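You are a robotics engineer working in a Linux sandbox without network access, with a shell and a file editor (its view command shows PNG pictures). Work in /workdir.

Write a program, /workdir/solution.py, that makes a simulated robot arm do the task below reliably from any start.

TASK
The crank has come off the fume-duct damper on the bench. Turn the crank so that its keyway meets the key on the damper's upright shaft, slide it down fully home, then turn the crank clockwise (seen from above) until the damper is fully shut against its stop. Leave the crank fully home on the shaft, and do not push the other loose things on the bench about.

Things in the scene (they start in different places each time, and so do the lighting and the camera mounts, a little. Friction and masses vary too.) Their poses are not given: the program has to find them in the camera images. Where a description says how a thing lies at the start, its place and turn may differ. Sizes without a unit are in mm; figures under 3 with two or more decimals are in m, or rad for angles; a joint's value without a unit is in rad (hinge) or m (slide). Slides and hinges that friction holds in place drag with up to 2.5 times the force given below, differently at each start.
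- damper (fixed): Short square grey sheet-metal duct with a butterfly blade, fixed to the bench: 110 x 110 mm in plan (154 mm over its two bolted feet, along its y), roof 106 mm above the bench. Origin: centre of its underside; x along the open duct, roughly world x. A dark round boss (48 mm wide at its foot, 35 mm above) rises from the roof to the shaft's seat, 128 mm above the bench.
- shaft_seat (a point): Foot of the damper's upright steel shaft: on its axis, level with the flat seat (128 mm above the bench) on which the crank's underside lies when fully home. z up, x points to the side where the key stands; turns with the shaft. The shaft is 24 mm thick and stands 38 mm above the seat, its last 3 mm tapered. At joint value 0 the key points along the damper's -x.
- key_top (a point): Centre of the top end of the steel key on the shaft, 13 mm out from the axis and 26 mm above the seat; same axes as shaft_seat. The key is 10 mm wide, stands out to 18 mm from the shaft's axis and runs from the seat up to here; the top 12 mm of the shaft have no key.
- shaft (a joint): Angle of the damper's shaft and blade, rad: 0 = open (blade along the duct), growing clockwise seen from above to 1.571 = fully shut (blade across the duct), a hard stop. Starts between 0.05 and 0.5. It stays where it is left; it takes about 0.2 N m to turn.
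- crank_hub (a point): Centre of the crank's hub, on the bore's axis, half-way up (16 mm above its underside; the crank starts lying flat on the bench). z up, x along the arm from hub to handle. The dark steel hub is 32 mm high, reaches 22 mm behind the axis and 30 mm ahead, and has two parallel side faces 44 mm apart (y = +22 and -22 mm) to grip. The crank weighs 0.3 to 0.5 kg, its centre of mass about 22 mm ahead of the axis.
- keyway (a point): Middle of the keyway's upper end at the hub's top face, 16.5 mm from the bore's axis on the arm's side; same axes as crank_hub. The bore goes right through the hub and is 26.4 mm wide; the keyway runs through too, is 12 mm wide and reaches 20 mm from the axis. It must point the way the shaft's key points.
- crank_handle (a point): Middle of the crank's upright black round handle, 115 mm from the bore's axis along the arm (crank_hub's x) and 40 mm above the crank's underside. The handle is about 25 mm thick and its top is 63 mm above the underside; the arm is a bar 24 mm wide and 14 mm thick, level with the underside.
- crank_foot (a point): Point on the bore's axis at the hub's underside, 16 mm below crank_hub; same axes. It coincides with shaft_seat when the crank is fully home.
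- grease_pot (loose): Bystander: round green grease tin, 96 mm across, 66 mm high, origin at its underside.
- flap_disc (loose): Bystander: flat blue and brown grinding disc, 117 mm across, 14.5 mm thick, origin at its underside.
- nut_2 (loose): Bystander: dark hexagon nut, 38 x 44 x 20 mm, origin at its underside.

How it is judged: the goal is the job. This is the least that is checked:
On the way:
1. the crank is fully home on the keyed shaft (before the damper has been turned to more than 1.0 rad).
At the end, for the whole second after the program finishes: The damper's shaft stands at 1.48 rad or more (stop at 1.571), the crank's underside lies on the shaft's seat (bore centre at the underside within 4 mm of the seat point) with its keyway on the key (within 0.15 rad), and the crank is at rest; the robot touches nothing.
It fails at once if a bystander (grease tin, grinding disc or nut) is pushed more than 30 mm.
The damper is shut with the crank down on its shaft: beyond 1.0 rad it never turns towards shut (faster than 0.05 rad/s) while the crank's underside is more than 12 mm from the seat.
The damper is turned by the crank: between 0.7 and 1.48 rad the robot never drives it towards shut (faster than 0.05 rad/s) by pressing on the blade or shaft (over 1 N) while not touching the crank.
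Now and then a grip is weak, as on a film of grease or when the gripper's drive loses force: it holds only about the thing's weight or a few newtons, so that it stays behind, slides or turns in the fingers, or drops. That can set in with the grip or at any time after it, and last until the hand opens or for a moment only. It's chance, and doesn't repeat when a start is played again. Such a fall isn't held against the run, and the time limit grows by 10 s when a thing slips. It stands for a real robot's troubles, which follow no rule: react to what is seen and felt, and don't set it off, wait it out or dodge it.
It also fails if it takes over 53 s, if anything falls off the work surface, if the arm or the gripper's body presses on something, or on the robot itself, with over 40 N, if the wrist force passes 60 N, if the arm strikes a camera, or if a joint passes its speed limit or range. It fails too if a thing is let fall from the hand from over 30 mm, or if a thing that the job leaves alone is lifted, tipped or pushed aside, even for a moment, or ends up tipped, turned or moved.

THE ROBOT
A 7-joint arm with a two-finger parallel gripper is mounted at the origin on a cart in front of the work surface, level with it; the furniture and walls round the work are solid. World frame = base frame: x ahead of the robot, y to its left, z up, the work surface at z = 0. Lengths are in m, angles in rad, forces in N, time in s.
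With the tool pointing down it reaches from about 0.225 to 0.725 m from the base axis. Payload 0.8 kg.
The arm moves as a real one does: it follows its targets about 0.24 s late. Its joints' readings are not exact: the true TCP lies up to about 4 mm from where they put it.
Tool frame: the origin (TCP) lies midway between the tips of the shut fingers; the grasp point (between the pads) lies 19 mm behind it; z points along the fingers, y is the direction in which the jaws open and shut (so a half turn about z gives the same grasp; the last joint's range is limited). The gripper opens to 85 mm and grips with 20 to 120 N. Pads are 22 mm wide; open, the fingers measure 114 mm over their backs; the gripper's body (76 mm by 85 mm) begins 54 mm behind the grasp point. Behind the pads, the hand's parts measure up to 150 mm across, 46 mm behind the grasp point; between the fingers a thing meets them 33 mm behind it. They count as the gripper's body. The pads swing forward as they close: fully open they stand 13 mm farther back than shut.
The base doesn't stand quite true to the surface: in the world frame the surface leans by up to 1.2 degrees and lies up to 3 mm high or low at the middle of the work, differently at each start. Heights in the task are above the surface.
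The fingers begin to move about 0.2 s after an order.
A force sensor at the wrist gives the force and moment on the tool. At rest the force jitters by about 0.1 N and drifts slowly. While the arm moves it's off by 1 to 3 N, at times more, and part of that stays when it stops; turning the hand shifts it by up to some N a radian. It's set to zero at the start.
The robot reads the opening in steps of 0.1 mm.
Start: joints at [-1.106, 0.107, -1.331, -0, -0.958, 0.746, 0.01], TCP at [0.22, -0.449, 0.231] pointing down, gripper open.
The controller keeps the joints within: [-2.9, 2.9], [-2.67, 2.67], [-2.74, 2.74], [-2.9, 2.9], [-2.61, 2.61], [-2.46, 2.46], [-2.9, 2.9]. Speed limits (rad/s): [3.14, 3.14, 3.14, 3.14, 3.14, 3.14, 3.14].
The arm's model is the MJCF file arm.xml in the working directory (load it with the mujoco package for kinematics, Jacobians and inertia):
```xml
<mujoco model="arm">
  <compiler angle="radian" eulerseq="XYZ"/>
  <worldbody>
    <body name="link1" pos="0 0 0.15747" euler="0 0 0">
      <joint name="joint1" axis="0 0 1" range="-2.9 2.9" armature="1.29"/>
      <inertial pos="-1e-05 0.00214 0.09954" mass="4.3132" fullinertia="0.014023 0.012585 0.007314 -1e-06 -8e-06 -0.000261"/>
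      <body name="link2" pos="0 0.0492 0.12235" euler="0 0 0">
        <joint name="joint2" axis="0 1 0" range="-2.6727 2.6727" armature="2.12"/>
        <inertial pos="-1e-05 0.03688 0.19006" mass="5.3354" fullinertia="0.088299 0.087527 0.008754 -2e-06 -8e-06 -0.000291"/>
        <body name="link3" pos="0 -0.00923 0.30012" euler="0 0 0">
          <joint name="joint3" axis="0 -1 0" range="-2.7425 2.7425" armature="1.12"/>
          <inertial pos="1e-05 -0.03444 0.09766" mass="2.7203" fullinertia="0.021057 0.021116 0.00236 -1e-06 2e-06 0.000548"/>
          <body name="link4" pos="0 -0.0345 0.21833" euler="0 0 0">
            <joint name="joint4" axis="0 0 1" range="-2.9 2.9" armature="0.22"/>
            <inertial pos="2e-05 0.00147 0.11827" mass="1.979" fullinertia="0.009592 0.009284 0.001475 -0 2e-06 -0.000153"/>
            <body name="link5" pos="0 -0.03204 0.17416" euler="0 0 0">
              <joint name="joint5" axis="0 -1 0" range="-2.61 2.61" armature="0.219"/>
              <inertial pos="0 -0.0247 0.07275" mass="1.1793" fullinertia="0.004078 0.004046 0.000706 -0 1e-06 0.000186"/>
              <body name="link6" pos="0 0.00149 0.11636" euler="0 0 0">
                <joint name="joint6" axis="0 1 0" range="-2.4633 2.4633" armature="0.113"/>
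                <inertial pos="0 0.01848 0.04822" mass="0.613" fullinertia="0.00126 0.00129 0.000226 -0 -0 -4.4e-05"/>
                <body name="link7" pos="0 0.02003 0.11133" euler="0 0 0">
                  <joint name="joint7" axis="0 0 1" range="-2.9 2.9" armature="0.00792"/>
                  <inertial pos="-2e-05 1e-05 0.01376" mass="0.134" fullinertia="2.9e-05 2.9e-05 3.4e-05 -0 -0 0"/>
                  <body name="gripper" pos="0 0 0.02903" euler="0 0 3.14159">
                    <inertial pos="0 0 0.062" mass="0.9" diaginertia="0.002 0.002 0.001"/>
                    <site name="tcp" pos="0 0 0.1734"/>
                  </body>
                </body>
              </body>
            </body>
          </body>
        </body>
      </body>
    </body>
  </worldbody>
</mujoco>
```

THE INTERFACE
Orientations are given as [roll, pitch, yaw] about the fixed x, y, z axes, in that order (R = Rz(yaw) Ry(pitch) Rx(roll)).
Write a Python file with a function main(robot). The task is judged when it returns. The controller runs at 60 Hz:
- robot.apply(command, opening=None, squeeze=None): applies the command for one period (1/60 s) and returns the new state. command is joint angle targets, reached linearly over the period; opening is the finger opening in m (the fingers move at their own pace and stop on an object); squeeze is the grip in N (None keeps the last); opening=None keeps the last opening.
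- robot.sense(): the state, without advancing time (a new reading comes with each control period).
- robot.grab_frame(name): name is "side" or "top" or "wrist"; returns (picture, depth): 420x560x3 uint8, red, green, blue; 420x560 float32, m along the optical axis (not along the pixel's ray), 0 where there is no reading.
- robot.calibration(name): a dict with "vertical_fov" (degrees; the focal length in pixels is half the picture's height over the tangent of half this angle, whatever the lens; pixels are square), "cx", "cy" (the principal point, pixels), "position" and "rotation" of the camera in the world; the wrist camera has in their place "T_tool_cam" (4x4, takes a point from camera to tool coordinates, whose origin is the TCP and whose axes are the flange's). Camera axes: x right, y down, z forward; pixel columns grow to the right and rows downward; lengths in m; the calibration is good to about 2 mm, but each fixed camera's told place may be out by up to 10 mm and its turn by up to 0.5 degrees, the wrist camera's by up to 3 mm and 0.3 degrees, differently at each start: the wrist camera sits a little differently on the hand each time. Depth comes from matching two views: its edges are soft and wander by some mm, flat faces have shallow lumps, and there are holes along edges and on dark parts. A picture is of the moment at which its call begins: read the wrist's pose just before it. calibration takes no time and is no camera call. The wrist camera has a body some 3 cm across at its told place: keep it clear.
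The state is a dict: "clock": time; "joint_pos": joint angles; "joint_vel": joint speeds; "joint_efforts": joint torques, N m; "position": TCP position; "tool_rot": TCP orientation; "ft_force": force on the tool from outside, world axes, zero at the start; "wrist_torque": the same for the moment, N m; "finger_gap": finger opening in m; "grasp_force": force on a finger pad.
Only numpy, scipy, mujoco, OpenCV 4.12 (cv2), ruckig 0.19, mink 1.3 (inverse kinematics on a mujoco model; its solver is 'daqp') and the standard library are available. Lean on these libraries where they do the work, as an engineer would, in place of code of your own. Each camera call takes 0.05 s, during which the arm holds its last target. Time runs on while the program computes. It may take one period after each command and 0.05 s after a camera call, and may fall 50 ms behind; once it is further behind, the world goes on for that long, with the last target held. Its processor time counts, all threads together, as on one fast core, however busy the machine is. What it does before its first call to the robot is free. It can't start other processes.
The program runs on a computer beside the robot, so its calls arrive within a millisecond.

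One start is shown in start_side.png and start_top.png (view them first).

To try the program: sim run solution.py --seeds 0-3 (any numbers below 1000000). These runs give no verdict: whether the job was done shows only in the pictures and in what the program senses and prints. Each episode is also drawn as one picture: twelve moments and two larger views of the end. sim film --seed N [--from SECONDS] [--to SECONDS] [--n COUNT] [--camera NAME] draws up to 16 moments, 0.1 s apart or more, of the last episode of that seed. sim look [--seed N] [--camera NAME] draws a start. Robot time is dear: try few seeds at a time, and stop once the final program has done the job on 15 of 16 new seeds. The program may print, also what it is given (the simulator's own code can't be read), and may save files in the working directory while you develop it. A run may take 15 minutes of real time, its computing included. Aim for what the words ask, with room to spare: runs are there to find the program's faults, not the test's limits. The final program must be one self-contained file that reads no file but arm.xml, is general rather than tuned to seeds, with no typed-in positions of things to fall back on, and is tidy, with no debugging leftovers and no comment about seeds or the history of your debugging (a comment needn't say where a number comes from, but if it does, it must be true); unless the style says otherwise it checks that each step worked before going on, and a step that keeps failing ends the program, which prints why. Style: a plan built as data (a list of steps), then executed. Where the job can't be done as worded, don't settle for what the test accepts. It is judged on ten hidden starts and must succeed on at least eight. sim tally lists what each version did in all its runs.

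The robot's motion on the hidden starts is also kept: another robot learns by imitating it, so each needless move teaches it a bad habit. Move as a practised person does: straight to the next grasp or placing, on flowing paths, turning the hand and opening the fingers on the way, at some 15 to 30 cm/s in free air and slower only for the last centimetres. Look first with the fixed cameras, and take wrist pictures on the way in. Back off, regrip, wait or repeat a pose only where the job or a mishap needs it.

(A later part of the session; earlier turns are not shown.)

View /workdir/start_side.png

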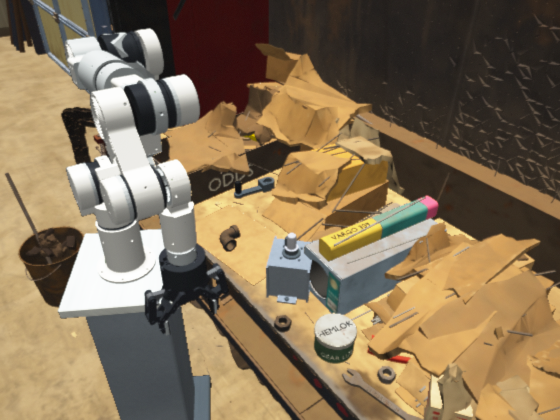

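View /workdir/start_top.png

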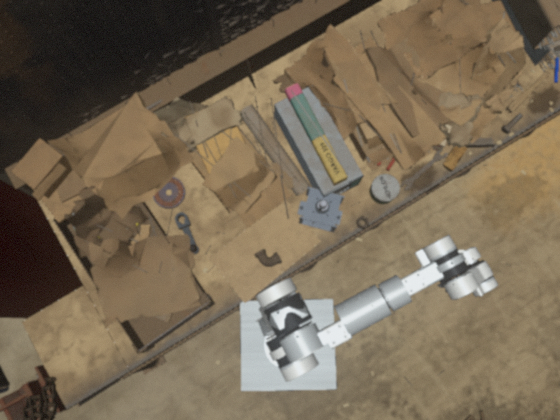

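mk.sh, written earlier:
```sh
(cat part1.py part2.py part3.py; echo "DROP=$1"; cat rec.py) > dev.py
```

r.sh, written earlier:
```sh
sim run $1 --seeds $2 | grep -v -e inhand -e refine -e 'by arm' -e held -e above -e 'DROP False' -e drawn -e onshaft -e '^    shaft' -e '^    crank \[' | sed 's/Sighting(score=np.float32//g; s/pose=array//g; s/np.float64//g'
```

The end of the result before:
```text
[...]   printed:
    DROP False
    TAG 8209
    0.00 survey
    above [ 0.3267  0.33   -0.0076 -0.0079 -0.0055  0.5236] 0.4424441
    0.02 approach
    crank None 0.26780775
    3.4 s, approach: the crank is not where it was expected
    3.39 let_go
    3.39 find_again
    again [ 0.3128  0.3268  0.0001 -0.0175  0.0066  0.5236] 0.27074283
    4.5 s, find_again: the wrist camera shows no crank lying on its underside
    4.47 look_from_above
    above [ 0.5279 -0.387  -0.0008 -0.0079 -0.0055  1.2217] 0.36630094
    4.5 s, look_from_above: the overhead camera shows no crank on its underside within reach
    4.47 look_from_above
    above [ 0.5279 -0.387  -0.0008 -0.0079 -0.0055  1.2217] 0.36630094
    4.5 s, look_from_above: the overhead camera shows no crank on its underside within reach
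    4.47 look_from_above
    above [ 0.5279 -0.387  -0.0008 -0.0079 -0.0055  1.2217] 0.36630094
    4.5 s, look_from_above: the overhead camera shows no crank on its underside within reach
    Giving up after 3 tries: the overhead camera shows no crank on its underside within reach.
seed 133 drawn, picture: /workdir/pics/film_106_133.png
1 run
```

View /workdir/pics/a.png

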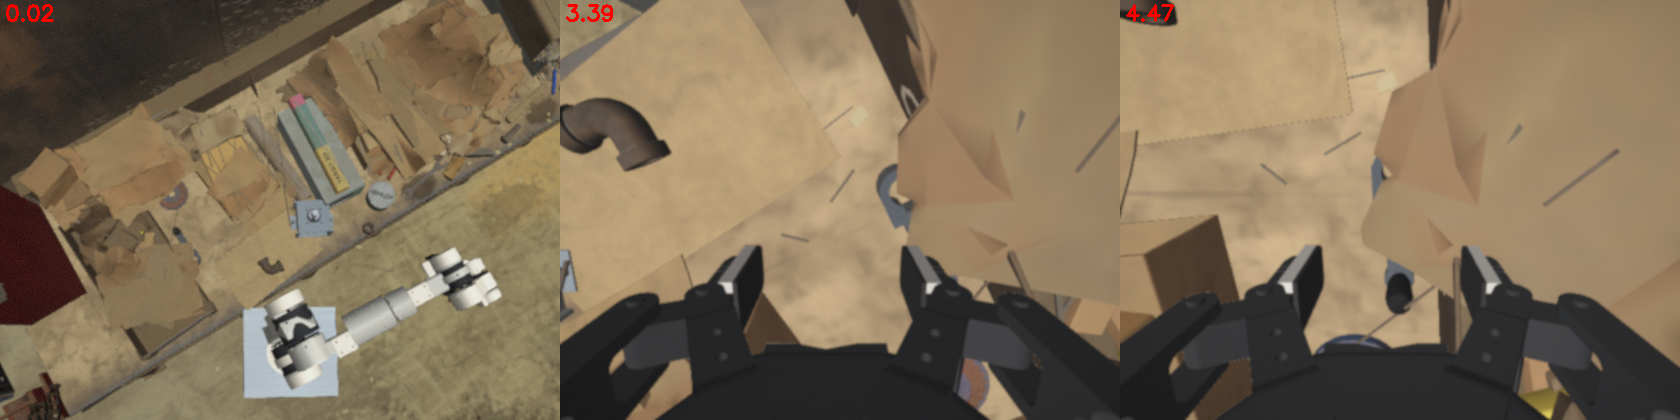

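```bash
cd /workdir && python - <<'E'
def rep(a,b):
    global p
    assert p.count(a)==1,a
    p=p.replace(a,b)
p=open('part2.py').read()
rep('''    def highest_on_way''','''    def hidden_share(self, points, eye):
        """The share of `points` whose line of sight from `eye` cuts the top of something."""
        rays = np.linspace(points, eye, 60)[10:].reshape(-1, 3)
        cut = abs(self.heights[self._cells(rays)] - rays[:, 2]) < 0.008
        return cut.reshape(-1, len(points)).any(axis=0).mean()

    def highest_on_way''')
rep('''    def picture(self, name="wrist"):''','''    def eye_at(self, pose):
        """Where the wrist camera is when the hand is at `pose`."""
        return (matrix(pose) @ HAND_TO_TOOL @ self.robot.calibration("wrist")["T_tool_cam"])[:3, 3]

    def picture(self, name="wrist"):''')
open('part2.py','w').write(p)
E
cat > t17.py <<'E'
exec(open('t11.py').read().split("if __name__")[0])
for fn in sorted(glob.glob('data/run_*.pkl'),key=os.path.getmtime):
    d=pickle.load(open(fn,'rb')); P=pic(d['pics'][0]); cl=P.cloud(1); H=HeightMap(cl)
    c,s=find_crank(P,on_plane(fit_bench(cl[::7]),WORK_MIDDLE,0,0),WORK_REACH,.005,ALL_TURNS,.06)
    Tc=d['pics'][1][3]['T_tool_cam']
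    out=[]
    for pts in (place(c,footprint(.02,.02)+(0,0,HUB_TOP)),place(c,footprint(.04,.01,x=.08)+(0,0,ARM_TOP))):
        out.append(np.array([H.hidden_share(pts,(matrix(offset(reachable(offset(c,GRIP_X,0,GRIP_Z)),y=y,z=.17))@HAND_TO_TOOL@Tc)[:3,3]) for y in (-.08,-.04,0,.04,.08)]).round(2))
    W=pic(d['pics'][1]); g=on_plane(fit_bench(W.cloud(5)),c[:2],0,c[5])
    print(fn[-8:-4],'%.2f'%s,*out,'wrist %.2f'%find_crank(W,g,(.04,.04),.003,np.radians(np.arange(-15,16,5)),.008)[1])
print(Tc[:3,3])
E
python t17.py
```

```text
1824 0.95 [0. 0. 0. 0. 0.] [0. 0. 0. 0. 0.] wrist 0.55
9136 1.05 [0. 0. 0. 0. 0.] [0. 0. 0. 0. 0.] wrist 0.36
6360 0.83 [0.44 0.6  0.68 0.68 0.6 ] [0. 0. 0. 0. 0.] wrist 0.00
0400 1.07 [0.   0.   0.   0.   0.56] [0. 0. 0. 0. 0.] wrist 0.03
8766 1.05 [0. 0. 0. 0. 0.] [0. 0. 0. 0. 0.] wrist 0.22
8837 0.88 [0. 0. 0. 0. 0.] [0. 0. 0. 0. 0.] wrist 0.66
4713 0.98 [0. 0. 0. 0. 0.] [0. 0. 0. 0. 0.] wrist 0.17
6133 0.64 [0.64 0.84 1.   1.   0.92] [0.   0.04 0.07 0.04 0.  ] wrist 0.00
1789 0.79 [0. 0. 0. 0. 0.] [0.15 0.11 0.11 0.04 0.  ] wrist 0.77
6081 0.88 [0.   0.   0.12 0.24 0.44] [0. 0. 0. 0. 0.] wrist 0.00
1166 0.94 [0.4  0.52 0.56 0.52 0.4 ] [0. 0. 0. 0. 0.] wrist 0.82
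5327 0.88 [0. 0. 0. 0. 0.] [0.3  0.19 0.11 0.04 0.  ] wrist 0.98
9091 1.04 [0. 0. 0. 0. 0.] [0. 0. 0. 0. 0.] wrist 1.05
9937 0.86 [0. 0. 0. 0. 0.] [0. 0. 0. 0. 0.] wrist 0.88
4182 1.08 [0. 0. 0. 0. 0.] [0. 0. 0. 0. 0.] wrist 0.99
1898 0.81 [0.24 0.4  0.44 0.56 0.48] [0. 0. 0. 0. 0.] wrist 0.90
7477 1.02 [0. 0. 0. 0. 0.] [0. 0. 0. 0. 0.] wrist 0.98
9298 0.98 [0.   0.   0.   0.2  0.44] [0.   0.   0.   0.   0.04] wrist 1.05
5552 0.94 [0. 0. 0. 0. 0.] [0. 0. 0. 0. 0.] wrist 0.92
4021 0.90 [0.   0.   0.   0.   0.16] [0. 0. 0. 0. 0.] wrist 0.74
9750 0.92 [0. 0. 0. 0. 0.] [0. 0. 0. 0. 0.] wrist 0.89
9668 0.99 [0. 0. 0. 0. 0.] [0. 0. 0. 0. 0.] wrist 1.07
6710 0.79 [0.36 0.48 0.68 0.88 1.  ] [0. 0. 0. 0. 0.] wrist 0.75
8864 0.80 [0. 0. 0. 0. 0.] [0. 0. 0. 0. 0.] wrist 0.99
7753 0.84 [0. 0. 0. 0. 0.] [0.   0.   0.   0.   0.11] wrist 0.90
6589 0.96 [0. 0. 0. 0. 0.] [0.19 0.07 0.07 0.04 0.  ] wrist 1.06
6611 0.95 [0. 0. 0. 0. 0.] [0. 0. 0. 0. 0.] wrist 1.01
9519 0.98 [0. 0. 0. 0. 0.] [0. 0. 0. 0. 0.] wrist 0.90
8385 0.83 [0.   0.08 0.2  0.28 0.56] [0.   0.   0.   0.04 0.07] wrist 0.72
7328 0.89 [0. 0. 0. 0. 0.] [0. 0. 0. 0. 0.] wrist 0.84
5266 0.95 [0. 0. 0. 0. 0.] [0. 0. 0. 0. 0.] wrist 0.91
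8312 0.65 [0. 0. 0. 0. 0.] [0.15 0.07 0.   0.   0.  ] wrist 0.85
2622 1.09 [0.   0.   0.   0.16 1.  ] [0.  0.  0.  0.  0.3] wrist 0.67
4852 0.88 [0. 0. 0. 0. 0.] [0. 0. 0. 0. 0.] wrist 0.76
8209 0.44 [0.08 0.36 0.6  0.84 1.  ] [0.3  0.48 0.59 0.67 0.89] wrist 0.27
[ 0.066  0.003 -0.143]
```

```bash
cd /workdir && python - <<'E'
def rep(a,b):
    global p
    assert p.count(a)==1,a
    p=p.replace(a,b)
p=open('part3.py').read()
rep('''CAMERA = footprint(0.02, 0.02, x=-0.066)
''','''CAMERA = footprint(0.02, 0.02, x=-0.066)
HUB_AND_ARM = footprint(0.02, 0.02) + (0, 0, HUB_TOP), footprint(0.04, 0.01, x=0.08) + (0, 0, ARM_TOP)
''')
rep('''    def hand_for(self, crank):''','''    def hidden_from(self, hand):
        """How much of the crank's better seen part, hub or arm, the clutter hides from the wrist camera."""
        eye = self.arm.eye_at(hand)
        return min(self.clutter.hidden_share(place(self.crank, part), eye) for part in HUB_AND_ARM)

    def viewing_pose(self):
        """Above the crank or, if something overhangs it, far enough aside to look underneath."""
        if self.on_shaft:
            return offset(self.grip_pose(), z=0.08)
        views = [reachable(offset(self.grip_pose(), y=y, z=0.17)) for y in (0, 0.04, -0.04, 0.08, -0.08)]
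        return min(views, key=lambda view: max(self.hidden_from(view), IN_VIEW))

    def hand_for(self, crank):''')
rep('self.travel(offset(self.grip_pose(), z=0.08 if self.on_shaft else 0.17), FINGERS)','self.travel(self.viewing_pose(), FINGERS)')
rep('''        if level > self.crank[2] + 0.11:''','''        if level > self.crank[2] + 0.11 and self.hidden_from(raised(self.grip_pose(), level)) <= IN_VIEW:''')
rep('''HOME = 0.0025''','''IN_VIEW = 0.25  # the share of hub or arm that may be hidden
HOME = 0.0025''')
open('part3.py','w').write(p)
E
sh mk.sh False; sim run dev.py --seeds 133 | cut -c1-200 | grep -v -e inhand -e held; python show.py 8209
```

View /workdir/pics/a.png

```text
seed 133: ran (7.49 s, 0.39 s of it while the program computed)
  peaks (forces smoothed over 0.04 s; joint_speed as a share of its limit): {'wrist_N': 19.76, 'joint_speed': 0.36}
  printed:
    DROP False
    TAG 8209
    0.00 survey
    above [ 0.3267  0.33   -0.0076 -0.0079 -0.0055  0.5236] 0.4424441
    0.02 approach
       refine [ 0.3215  0.327   0.0012 -0.0129  0.0035  0.5236] [ 0.3208  0.3288  0.0002 -0.0129  0.0035  0.5399] 0.8152173913043478
    crank [ 0.3208  0.3288  0.0002 -0.0129  0.0035  0.5399] 0.90384805
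    room {1: inf, -1: inf} {1: np.float64(1.0), -1: np.float64(0.0)} 1
    3.30 descend
    tight 0.09 -0.015
    4.3 s, descend: the hand met something on its way down
    4.33 let_go
    4.33 find_again
    again [ 0.3159  0.3262 -0.0001 -0.0195  0.0068  0.5236] 0.32039738
    5.4 s, find_again: the wrist camera shows no crank lying on its underside
    5.37 look_from_above
    above [ 0.5279 -0.387  -0.0008 -0.0079 -0.0055  1.2217] 0.36606157
    5.4 s, look_from_above: the overhead camera shows no crank on its underside within reach
    5.37 look_from_above
    above [ 0.5279 -0.387  -0.0008 -0.0079 -0.0055  1.2217] 0.36606157
    5.4 s, look_from_above: the overhead camera shows no crank on its underside within reach
    5.37 look_from_above
    above [ 0.5279 -0.387  -0.0008 -0.0079 -0.0055  1.2217] 0.36606157
    5.4 s, look_from_above: the overhead camera shows no crank on its underside within reach
    Giving up after 3 tries: the overhead camera shows no crank on its underside within reach.
seed 133 drawn, picture: /workdir/pics/film_107_133.png
1 run
```

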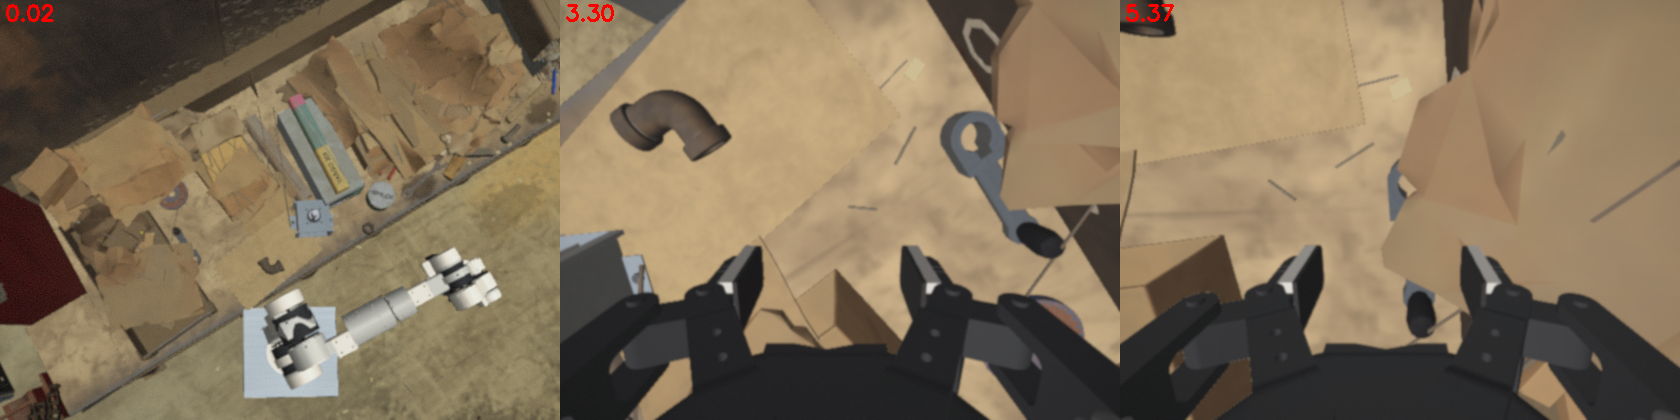

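```bash
cd /workdir && python show.py 8209 3.9 4.6 3; cat > t18.py <<'E'
exec(open('t11.py').read().split("if __name__")[0])
for fn in sorted(glob.glob('data/run_*.pkl'),key=os.path.getmtime)[10:]:
    d=pickle.load(open(fn,'rb')); P=pic(d['pics'][0]); cl=P.cloud(1); H=HeightMap(cl)
    c,s=find_crank(P,on_plane(fit_bench(cl[::7]),WORK_MIDDLE,0,0),WORK_REACH,.005,ALL_TURNS,.06)
    W=pic(d['pics'][1]); g=on_plane(fit_bench(W.cloud(5)),c[:2],0,c[5]); r,s=find_crank(W,g,(.04,.04),.003,np.radians(np.arange(-15,16,5)),.008)
    import io,contextlib
    with contextlib.redirect_stdout(io.StringIO()): c2=refine_crank(W,r)
    H.error=(c2-c)[:2]
    hand=offset(c2,GRIP_X); pts=(W.cloud(2)-hand[:3])@matrix(hand)[:3,:3]
    cover=[round(float(np.mean(H.under(hand, footprint(0.02, 0.02, y=sd * 0.04)) > hand[2] + 0.07)),2) for sd in (1,-1)]
    if max(cover)<0.4: continue
    cells=np.linspace(-.135,.135,28),np.linspace(-.12,.12,81)
    print(fn[-8:-4],cover)
    for lv in ((0.043,0.081),(0.021,0.043)):
        lo,hi=(np.histogram2d(*pts[abs(pts[:,2]-l)<.011,:2].T,cells)[0] for l in lv)
        i,j=np.nonzero(np.minimum(lo,hi)>1); print('  ',lv,[(round(cells[0][a]*1e3+5),round(cells[1][b]*1e3+1.5)) for a,b in zip(i,j) if abs(cells[1][b])>.026])
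E
python t18.py
```

```text
3.90 [351.12 306.63 153.49] cmd- [-10.36  17.23 -30.04] yaw -2.701 j7 -2.847 e-0.006 F [ 0.91 -2.59  0.01] M [ 0.03  0.05 -0.04] gap 85.0 0
3.95 [348.78 312.92 148.98] cmd- [ -7.99  11.05 -32.45] yaw -2.685 j7 -2.849 e-0.004 F [ 2.07 -1.48  1.00] M [ 0.06  0.00 -0.04] gap 85.0 0
4.00 [346.91 317.14 143.29] cmd- [ -6.10   6.93 -33.03] yaw -2.675 j7 -2.850 e-0.002 F [ 1.61 -2.27  1.67] M [ 0.05 -0.01 -0.04] gap 85.0 0
4.05 [345.05 319.41 136.16] cmd- [ -4.21   4.73 -31.24] yaw -2.667 j7 -2.851 e-0.001 F [ 1.85 -1.13  0.02] M [ 0.03 -0.01 -0.04] gap 85.0 0
4.10 [343.36 320.47 128.61] cmd- [ -2.51   3.74 -27.89] yaw -2.663 j7 -2.852 e-0.000 F [ 1.26 -2.36  0.36] M [ 0.00 -0.00 -0.04] gap 85.0 0
4.15 [342.29 321.27 121.56] cmd- [ -1.42   2.99 -23.94] yaw -2.660 j7 -2.852 e-0.000 F [ 0.55 -3.25  0.22] M [ 0.02  0.00 -0.03] gap 85.0 0
4.20 [341.80 321.99 115.37] cmd- [ -0.93   2.30 -20.07] yaw -2.658 j7 -2.852 e0.000 F [ 0.75 -3.43 -0.18] M [ 0.01 -0.01 -0.03] gap 85.0 0
4.25 [341.58 322.50 110.06] cmd- [ -0.71   1.79 -16.88] yaw -2.657 j7 -2.852 e0.000 F [ 1.09 -2.10 -0.32] M [ 0.00 -0.01 -0.03] gap 85.0 0
4.30 [341.40 322.86 105.59] cmd- [ -0.53   1.41 -14.71] yaw -2.656 j7 -2.852 e0.000 F [ 1.35 -2.98 -0.07] M [ 0.01 -0.02 -0.04] gap 85.0 0
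4.35 [341.64 323.18 103.90] cmd- [-0.30 -0.00  9.75] yaw -2.651 j7 -2.857 e0.003 F [-0.25 -5.42  9.24] M [-0.08  0.69  0.15] gap 85.0 4
4.40 [341.73 323.38 103.70] cmd- [-0.39 -0.20 10.05] yaw -2.649 j7 -2.858 e0.005 F [-1.17 -8.60 20.22] M [-0.22  0.90  0.22] gap 85.0 10
4.45 [341.78 323.38 103.65] cmd- [-0.44 -0.19 10.56] yaw -2.649 j7 -2.859 e0.006 F [-1.53 -7.78 19.08] M [-0.07  1.03  0.22] gap 85.0 10
4.50 [341.64 323.26 103.98] cmd- [-0.30 -0.08 11.29] yaw -2.650 j7 -2.857 e0.003 F [ 0.73 -5.87  9.29] M [-0.27  0.37  0.10] gap 85.0 4
4.55 [341.20 323.64 104.50] cmd- [ 0.14 -0.46 12.56] yaw -2.653 j7 -2.855 e0.001 F [ 0.62 -2.03  6.59] M [0.39 0.40 0.00] gap 83.6 4
4.60 [340.88 325.44 106.94] cmd- [ 0.46 -2.26 12.64] yaw -2.652 j7 -2.854 e0.000 F [ 0.76 -1.59  1.02] M [ 0.12 -0.01 -0.02] gap 77.3 0
9298 [0.6, 0.0]
   (0.043, 0.081) [(-110, 28), (100, -106), (100, -104), (100, -100), (100, -97), (110, -97), (110, -94), (110, -92), (120, -88), (120, -86), (120, -82), (130, -79)]
   (0.021, 0.043) [(-110, 28), (-110, 32), (-100, 32), (-100, 34), (90, -104), (100, -106), (100, -104), (100, -100), (100, -97), (110, -97), (110, -94), (110, -92), (110, -88), (120, -88), (120, -86), (120, -82), (130, -82), (130, -79), (130, -76)]
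6710 [0.6, 0.0]
   (0.043, 0.081) [(30, 83), (30, 86), (30, 89), (40, 92), (40, 94), (50, 98), (50, 100), (60, 104), (60, 107), (70, 110), (70, 113), (70, 116), (80, 116), (80, 119)]
   (0.021, 0.043) [(40, 94), (50, 98), (50, 100), (50, 104), (60, 104), (60, 107), (70, 110), (70, 113), (80, 116), (80, 119), (110, -118), (120, -118), (120, -116), (120, -112), (130, -112), (130, -109), (130, -106)]
8385 [0.84, 0.0]
   (0.043, 0.081) [(-130, 74), (-120, 74), (-110, 70), (70, 64), (80, 64), (90, 62), (100, 62), (110, 62), (120, 62), (130, 62)]
   (0.021, 0.043) [(-130, 74), (-120, 74), (-110, 74), (80, 62), (80, 64), (90, 62), (100, 62), (110, 62), (120, 62), (130, 62)]
8209 [1.0, 0.0]
   (0.043, 0.081) [(-100, 32), (-90, 32), (-80, 32), (90, 41), (100, 41), (110, 41), (120, 41), (120, 44)]
   (0.021, 0.043) [(-120, 32), (-110, 32), (-100, 32), (-90, 32), (-80, 32), (-80, 34), (-70, 32), (-70, 34), (-60, 34), (-50, 34), (100, 38), (100, 41), (110, 41), (110, 44), (120, 41), (120, 44), (130, 44)]
```

```bash
cd /workdir && python - <<'E'
def rep(a,b):
    global p
    assert p.count(a)==1,a
    p=p.replace(a,b)
p=open('part3.py').read()
i=p.index('        points = (picture.cloud(2)'); j=p.index("        print('room'")
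p=p[:i]+'''        walls = find_walls(picture, hand)
        across = at_height(np.zeros(81), np.linspace(-0.12, 0.12, 81), 0)
        walls = np.vstack([walls, across[self.clutter.under(hand, across) > hand[2] + 0.16, :2]])
        room, cover, height = {}, {}, {}
        for side in (1, -1):
            cover[side] = np.mean(self.clutter.under(hand, footprint(0.02, 0.02, y=side * 0.04)) > hand[2] + 0.07)
            height[side] = np.mean(self.clutter.under(hand, footprint(0.02, 0.02, y=side * 0.06)))
            x, y = (walls * (1, side))[side * walls[:, 1] > 0.028].T
            room[side] = min(y[abs(x) < 0.015], default=np.inf)
            if cover[side] > 0.5 and (x < 0).any() and (x > 0).any():  # it runs on under the cover
                room[side] = min(room[side], np.interp(0, np.sort(x), y[np.argsort(x)]))
        side = self.near_side = min((1, -1), key=lambda s: (min(room[s], 0.09), -height[s]))
        self.room = room[side]
'''+p[j:]
rep('''        if self.bumped or room[side] < KNUCKLE - SIDESTEP + 0.003:''','''        if self.bumped or self.room < KNUCKLE - SIDESTEP + 0.003:''')
rep('if room[side] < KNUCKLE or','if self.room < KNUCKLE or')
rep('if room[side] < KNUCKLE + 0.01','if self.room < KNUCKLE + 0.01')
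rep('''        self.near_side = 0  # the side of the crank on which there is less room
''','''        self.near_side, self.room = 0, np.inf  # the crank's tighter side, and the room there
''')
rep('''            raise StepFailed("lost", "the hand met something on its way down")''','''            raise StepFailed("bumped", "the hand met something on its way down")''')
rep('''    "cramped": (''','''    "bumped": ([], Job.approach, 4),
    "cramped": (''')
rep('''            middle = (HUB_FRONT - HUB_HALF) / 2
            return reachable(offset(crank, x=middle, z=ARM_TOP + 0.001 + height, turn=side * np.pi / 2))''',
'''            middle = (HUB_FRONT - HUB_HALF) / 2
            return reachable(offset(crank, middle, -side * 0.01, ARM_TOP + 0.001 + height, side * np.pi / 2))''')
rep('''        self.crank = offset(offset(self.crank, x=HANDLE_X, turn=side * 0.26), x=-HANDLE_X)''',
'''        swing = max(0.26, (KNUCKLE - self.room) / (HANDLE_X - GRIP_X))
        self.crank = offset(offset(self.crank, x=HANDLE_X, turn=side * swing), x=-HANDLE_X)''')
open('part3.py','w').write(p)
p=open('part1.py').read()
rep('''def fit_bench(points):''','''def find_walls(picture, pose):
    """Places (x, y) on walls near a pose on the bench, in its frame.

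    A wall shows at two heights in the same place; a rod or the edge of a sheet does not.
    """
    points = (picture.cloud(2) - pose[:3]) @ matrix(pose)[:3, :3]
    edges = np.linspace(-0.135, 0.135, 28), np.linspace(-0.12, 0.12, 81)
    low, high = (np.histogram2d(*points[abs(points[:, 2] - level) < 0.011, :2].T, edges)[0]
                 for level in (0.043, 0.081))
    cells = np.nonzero(np.minimum(low, high) > 1)
    return np.column_stack([(edge[i] + edge[i + 1]) / 2 for edge, i in zip(edges, cells)])


def fit_bench(points):''')
open('part1.py','w').write(p)
E
sh mk.sh False; sh r.sh dev.py 133,128 | cut -c1-200
```

```text
seed 133: ran (25.82 s, 0.19 s of it while the program computed)
  peaks (forces smoothed over 0.04 s; joint_speed as a share of its limit): {'wrist_N': 8.04, 'joint_speed': 0.68}
  printed:
    TAG 8209
    0.00 survey
    0.02 approach
    room {1: (0.03573529411764706), -1: inf} {1: (1.0), -1: (0.0)} 1
    3.3 s, approach: there is no room for the hand beside the hub
    3.30 draw_out
    ends 0.050344
    10.12 approach
    room {1: (0.0771), -1: inf} {1: (0.6), -1: (0.0)} 1
    11.83 descend
    tight 0.09 -0.015
    14.58 grip
    grip 0.043268 84.52490373922046
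    15.13 carry
    17.43 line_up
    key 0.03783675696317202 0.7875 2.8414294105529656 [-0.006   0.0074  0.2307]
    18.58 slide_home
    pressed -0.0011288400014718425 [-2.1974  0.838   8.6625] [ 0.0714  0.1863 -0.0073]
    20.47 turn
    stop 0.17766871261055295 [-0.1641  0.7466  1.0281] [-3.9988  0.6583  3.5658]
    23.08 let_go
    23.38 withdraw
    crank -1.1 mm from the seat, +0.040 rad from the shut heading
    Done: the damper is shut and the crank is home.
seed 128: ran (26.77 s, 0.19 s of it while the program computed)
  peaks (forces smoothed over 0.04 s; joint_speed as a share of its limit): {'wrist_N': 8.3, 'joint_speed': 0.56}
  printed:
    TAG 9569
    0.00 survey
    0.02 approach
    room {1: (0.037500000000000006), -1: inf} {1: (0.04), -1: (0.0)} 1
    3.5 s, approach: there is no room for the hand beside the hub
    3.53 draw_out
    ends 0.050692
    10.47 approach
    room {1: (0.07650000000000001), -1: inf} {1: (0.0), -1: (0.0)} 1
    12.23 descend
    tight 0.09 0.0
    14.98 grip
    grip 0.042688000000000004 84.73458966007456
    15.40 carry
    18.13 line_up
    key -0.074550610740345 0.6625 3.0010420428494484 [-0.0021  0.0131  0.2705]
    19.38 slide_home
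    pressed -6.774649278340483e-06 [-0.8917  0.8072  8.2938] [-0.0141  0.2889 -0.0082]
    21.17 turn
    stop 0.16163549385134646 [0.4353 0.6046 1.0792] [0.2078 3.837  3.8568]
    24.03 let_go
    24.33 withdraw
    crank -0.2 mm from the seat, +0.020 rad from the shut heading
    Done: the damper is shut and the crank is home.
2 run
```

```bash
cd /workdir && cat part1.py part2.py part3.py | grep -v '#DEV' > solution.py; awk 'length>120' solution.py; sed -n '/def judge_room/,/def sight_held/p' solution.py; sim run solution.py --seeds 136-151 | sed 's/(forces smoothed.*limit)//' | grep -v -e printed: -e Done:
```

```text
    def judge_room(self, picture):
        """See whether the hand's knuckles fit beside the hub.

        Close to a wall, or under something that may hide one, the hand goes down slowly and
        off centre; closing the fingers then draws the crank to the middle of the hand. The
        same push squares a crank whose heading is just beyond the wrist's range.
        """
        hand = offset(self.crank, GRIP_X)
        walls = find_walls(picture, hand)
        across = at_height(np.zeros(81), np.linspace(-0.12, 0.12, 81), 0)
        walls = np.vstack([walls, across[self.clutter.under(hand, across) > hand[2] + 0.16, :2]])
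        room, cover, height = {}, {}, {}
        for side in (1, -1):
            cover[side] = np.mean(self.clutter.under(hand, footprint(0.02, 0.02, y=side * 0.04)) > hand[2] + 0.07)
            height[side] = np.mean(self.clutter.under(hand, footprint(0.02, 0.02, y=side * 0.06)))
            x, y = (walls * (1, side))[side * walls[:, 1] > 0.028].T
            room[side] = min(y[abs(x) < 0.015], default=np.inf)
            if cover[side] > 0.5 and (x < 0).any() and (x > 0).any():  # it runs on under the cover
                room[side] = min(room[side], np.interp(0, np.sort(x), y[np.argsort(x)]))
        side = self.near_side = min((1, -1), key=lambda s: (min(room[s], 0.09), -height[s]))
        self.room = room[side]
        if self.bumped or self.room < KNUCKLE - SIDESTEP + 0.003:
            raise StepFailed("cramped", "there is no room for the hand beside the hub")
        askew = wrap(self.crank[5] - self.grip_pose()[5])
        if self.room < KNUCKLE or cover[side] - cover[-side] > 0.5:
            self.sidestep = -side * SIDESTEP
        elif abs(askew) > 0.08 and room[np.sign(askew)] > KNUCKLE + 2 * SIDESTEP:
            self.sidestep = np.sign(askew) * SIDESTEP
        if self.room < KNUCKLE + 0.01:
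            self.slow_from = max(0.09, self.clutter.under(hand, KNUCKLES).max() - hand[2] - 0.05)
        elif max(cover.values()) > 0.2 or self.clutter.under(hand, CAMERA).max() > hand[2] + 0.14:
            self.slow_from = 0.09

    def sight_held(self, picture):
seed 136: ran (17.44 s, 0.09 s of it while the program computed)
  peaks : {'wrist_N': 8.93, 'joint_speed': 0.33}
    crank +0.8 mm from the seat, +0.049 rad from the shut heading
seed 137: ran (16.57 s, 0.09 s of it while the program computed)
  peaks : {'wrist_N': 7.64, 'joint_speed': 0.33}
    crank -0.8 mm from the seat, +0.015 rad from the shut heading
seed 138: ran (16.81 s, 0.09 s of it while the program computed)
  peaks : {'wrist_N': 7.62, 'joint_speed': 0.33}
    crank -0.9 mm from the seat, +0.058 rad from the shut heading
seed 139: ran (18.02 s, 0.09 s of it while the program computed)
  peaks : {'wrist_N': 9.38, 'joint_speed': 0.41}
    crank -0.3 mm from the seat, +0.020 rad from the shut heading
seed 140: ran (16.92 s, 0.08 s of it while the program computed)
  peaks : {'wrist_N': 8.44, 'joint_speed': 0.32}
    crank -0.5 mm from the seat, +0.038 rad from the shut heading
seed 141: ran (16.22 s, 0.09 s of it while the program computed)
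  peaks : {'wrist_N': 7.37, 'joint_speed': 0.32}
    crank +0.7 mm from the seat, +0.081 rad from the shut heading
seed 142: ran (17.06 s, 0.09 s of it while the program computed)
  peaks : {'wrist_N': 7.92, 'joint_speed': 0.54}
    crank -0.1 mm from the seat, -0.004 rad from the shut heading
seed 143: ran (15.52 s, 0.09 s of it while the program computed)
  peaks : {'wrist_N': 8.02, 'joint_speed': 0.65}
    crank -0.2 mm from the seat, +0.033 rad from the shut heading
seed 144: ran (16.56 s, 0.07 s of it while the program computed)
  peaks : {'wrist_N': 8.38, 'joint_speed': 0.37}
    crank -0.7 mm from the seat, -0.006 rad from the shut heading
seed 145: ran (16.51 s, 0.07 s of it while the program computed)
  peaks : {'wrist_N': 8.18, 'joint_speed': 0.41}
    crank -0.2 mm from the seat, -0.008 rad from the shut heading
seed 146: ran (20.6 s, 0.1 s of it while the program computed)
  peaks : {'wrist_N': 8.91, 'joint_speed': 0.67}
    crank +0.3 mm from the seat, -0.004 rad from the shut heading
seed 147: ran (16.75 s, 0.1 s of it while the program computed)
  peaks : {'wrist_N': 8.81, 'joint_speed': 0.41}
    crank -0.5 mm from the seat, +0.024 rad from the shut heading
seed 148: ran (17.12 s, 0.08 s of it while the program computed)
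  peaks : {'wrist_N': 8.68, 'joint_speed': 0.33}
    crank +0.5 mm from the seat, -0.007 rad from the shut heading
seed 149: ran (17.32 s, 0.07 s of it while the program computed)
  peaks : {'wrist_N': 8.68, 'joint_speed': 0.4}
    crank -0.3 mm from the seat, +0.022 rad from the shut heading
seed 150: ran (41.54 s, 0.09 s of it while the program computed)
  peaks : {'wrist_N': 20.79, 'joint_speed': 0.71}
    3.3 s, approach: there is no room for the hand beside the hub
    17.9 s, descend: the hand met something on its way down
    19.2 s, approach: there is no room for the hand beside the hub
    crank -0.4 mm from the seat, +0.024 rad from the shut heading
seed 151: ran (17.59 s, 0.09 s of it while the program computed)
  peaks : {'wrist_N': 8.79, 'joint_speed': 0.69}
    crank -0.3 mm from the seat, -0.020 rad from the shut heading
seed 136 drawn, picture: /workdir/pics/film_125_136.png
seed 137 drawn, picture: /workdir/pics/film_125_137.png
seed 138 drawn, picture: /workdir/pics/film_125_138.png
seed 139 drawn, picture: /workdir/pics/film_125_139.png
seed 140 drawn, picture: /workdir/pics/film_125_140.png
seed 141 drawn, picture: /workdir/pics/film_125_141.png
seed 142 drawn, picture: /workdir/pics/film_125_142.png
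seed 143 drawn, picture: /workdir/pics/film_125_143.png
seed 144 drawn, picture: /workdir/pics/film_125_144.png
seed 145 drawn, picture: /workdir/pics/film_125_145.png
seed 146 drawn, picture: /workdir/pics/film_125_146.png
seed 147 drawn, picture: /workdir/pics/film_125_147.png
seed 148 drawn, picture: /workdir/pics/film_125_148.png
seed 149 drawn, picture: /workdir/pics/film_125_149.png
seed 150 drawn, picture: /workdir/pics/film_125_150.png
seed 151 drawn, picture: /workdir/pics/film_125_151.png
16 run
```

```bash
cd /workdir && python - <<'E'
import cv2,numpy as np
ims=[]
for s in range(136,152):
    im=cv2.resize(cv2.imread(f'pics/film_125_{s}.png')[675:,:600],(480,360)); cv2.putText(im,str(s),(400,30),0,.9,(0,0,255),2); ims.append(im)
cv2.imwrite('pics/a.png',np.vstack([np.hstack(ims[i:i+4]) for i in range(0,16,4)]))
E
sim tally | tail -16; grep -n -i -e seed -e DEV -e debug solution.py
```

View /workdir/pics/a.png

View /workdir/pics/film_125_150.png

```text
versions 1-23: 61 runs
version 24, dev6.py: 1 runs, on seeds 69; peak wrist force 9 N, highest fall 43 mm, largest shift of a thing to be left alone 0 mm
version 25, dev6.py: 1 runs, on seeds 69; peak wrist force 64 N, highest fall 0 mm, largest shift of a thing to be left alone 0 mm
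version 26, solution.py: 4 runs, on seeds 100-103; peak wrist force 10 N, highest fall 0 mm, largest shift of a thing to be left alone 0 mm
version 27, dev.py: 1 runs, on seeds 101; peak wrist force 9 N, highest fall 0 mm, largest shift of a thing to be left alone 0 mm
version 28, solution.py: 16 runs, on seeds 104-119; peak wrist force 23 N, highest fall 0 mm, largest shift of a thing to be left alone 0 mm
version 29, dev.py: 1 runs, on seeds 115; peak wrist force 1 N, highest fall 0 mm, largest shift of a thing to be left alone 0 mm
version 30, dev.py: 1 runs, on seeds 109; peak wrist force 1 N, highest fall 0 mm, largest shift of a thing to be left alone 0 mm
version 31, dev.py: 4 runs, on seeds 19,101,115,133; peak wrist force 10 N, highest fall 0 mm, largest shift of a thing to be left alone 0 mm
version 32, solution.py: 16 runs, on seeds 120-135; peak wrist force 9 N, highest fall 0 mm, largest shift of a thing to be left alone 0 mm
version 33, dev.py: 1 runs, on seeds 133; peak wrist force 20 N, highest fall 0 mm, largest shift of a thing to be left alone 0 mm
version 34, dev.py: 2 runs, on seeds 128,133; peak wrist force 8 N, highest fall 0 mm, largest shift of a thing to be left alone 0 mm
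version 35, solution.py as it stands: 16 runs, on seeds 136-151; peak wrist force 21 N, highest fall 0 mm, largest shift of a thing to be left alone 0 mm
```

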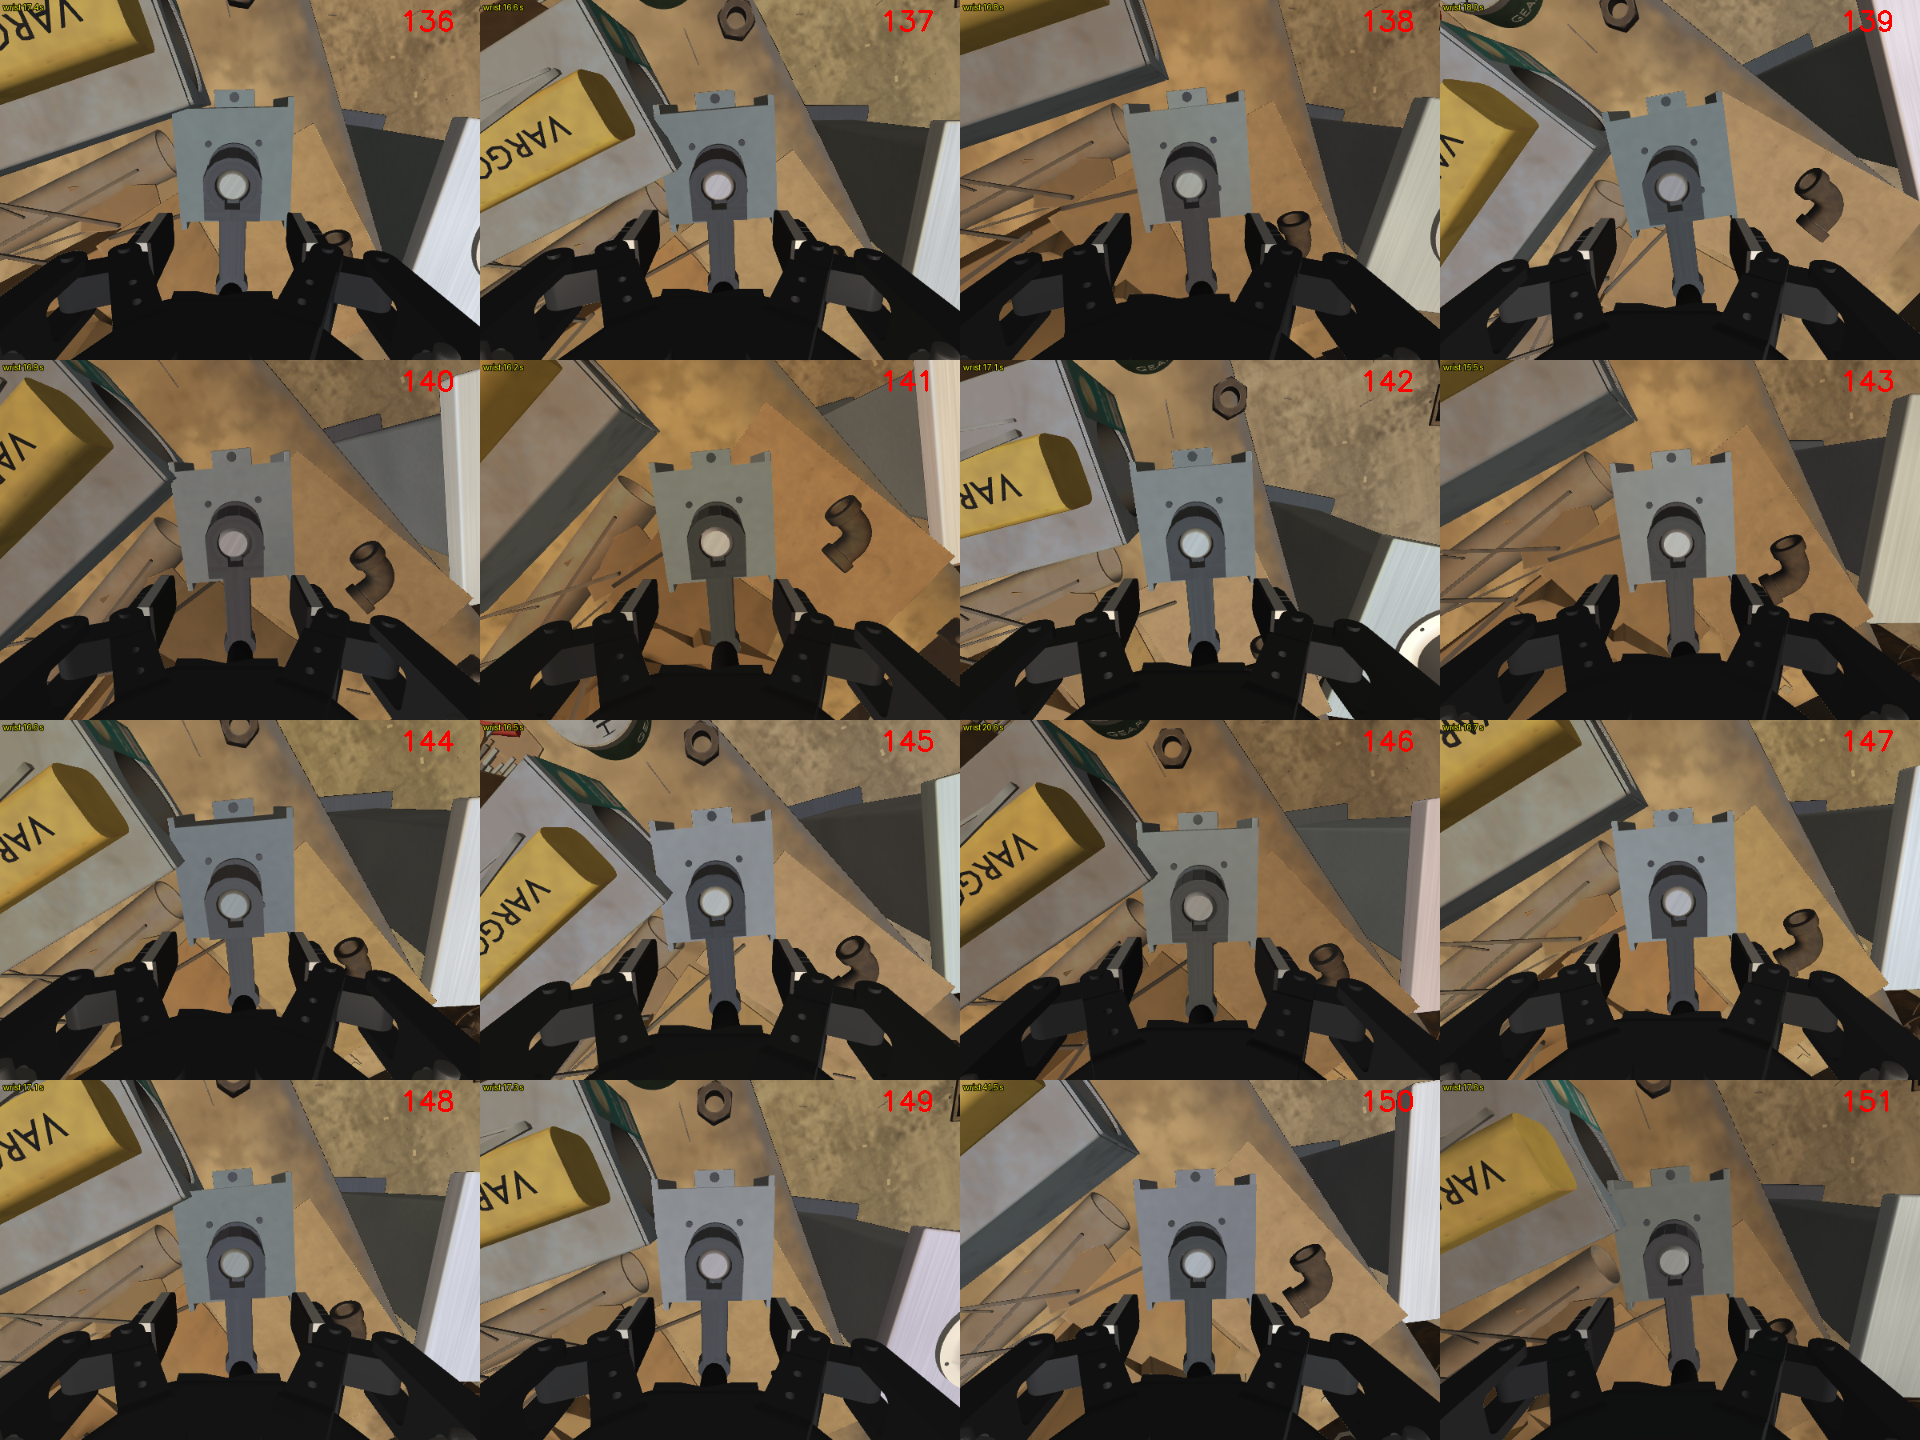

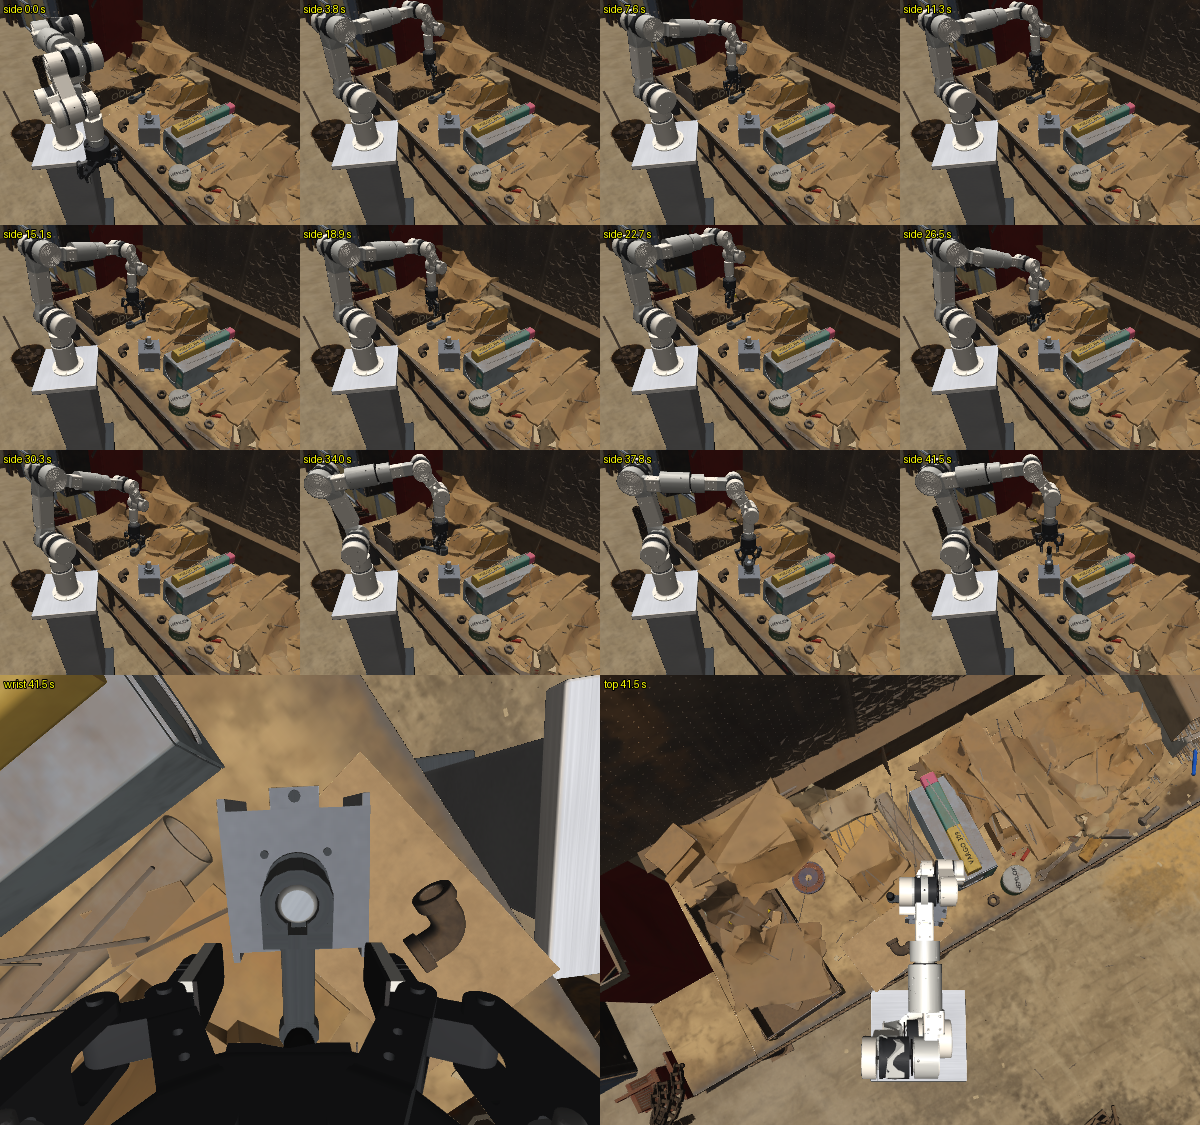

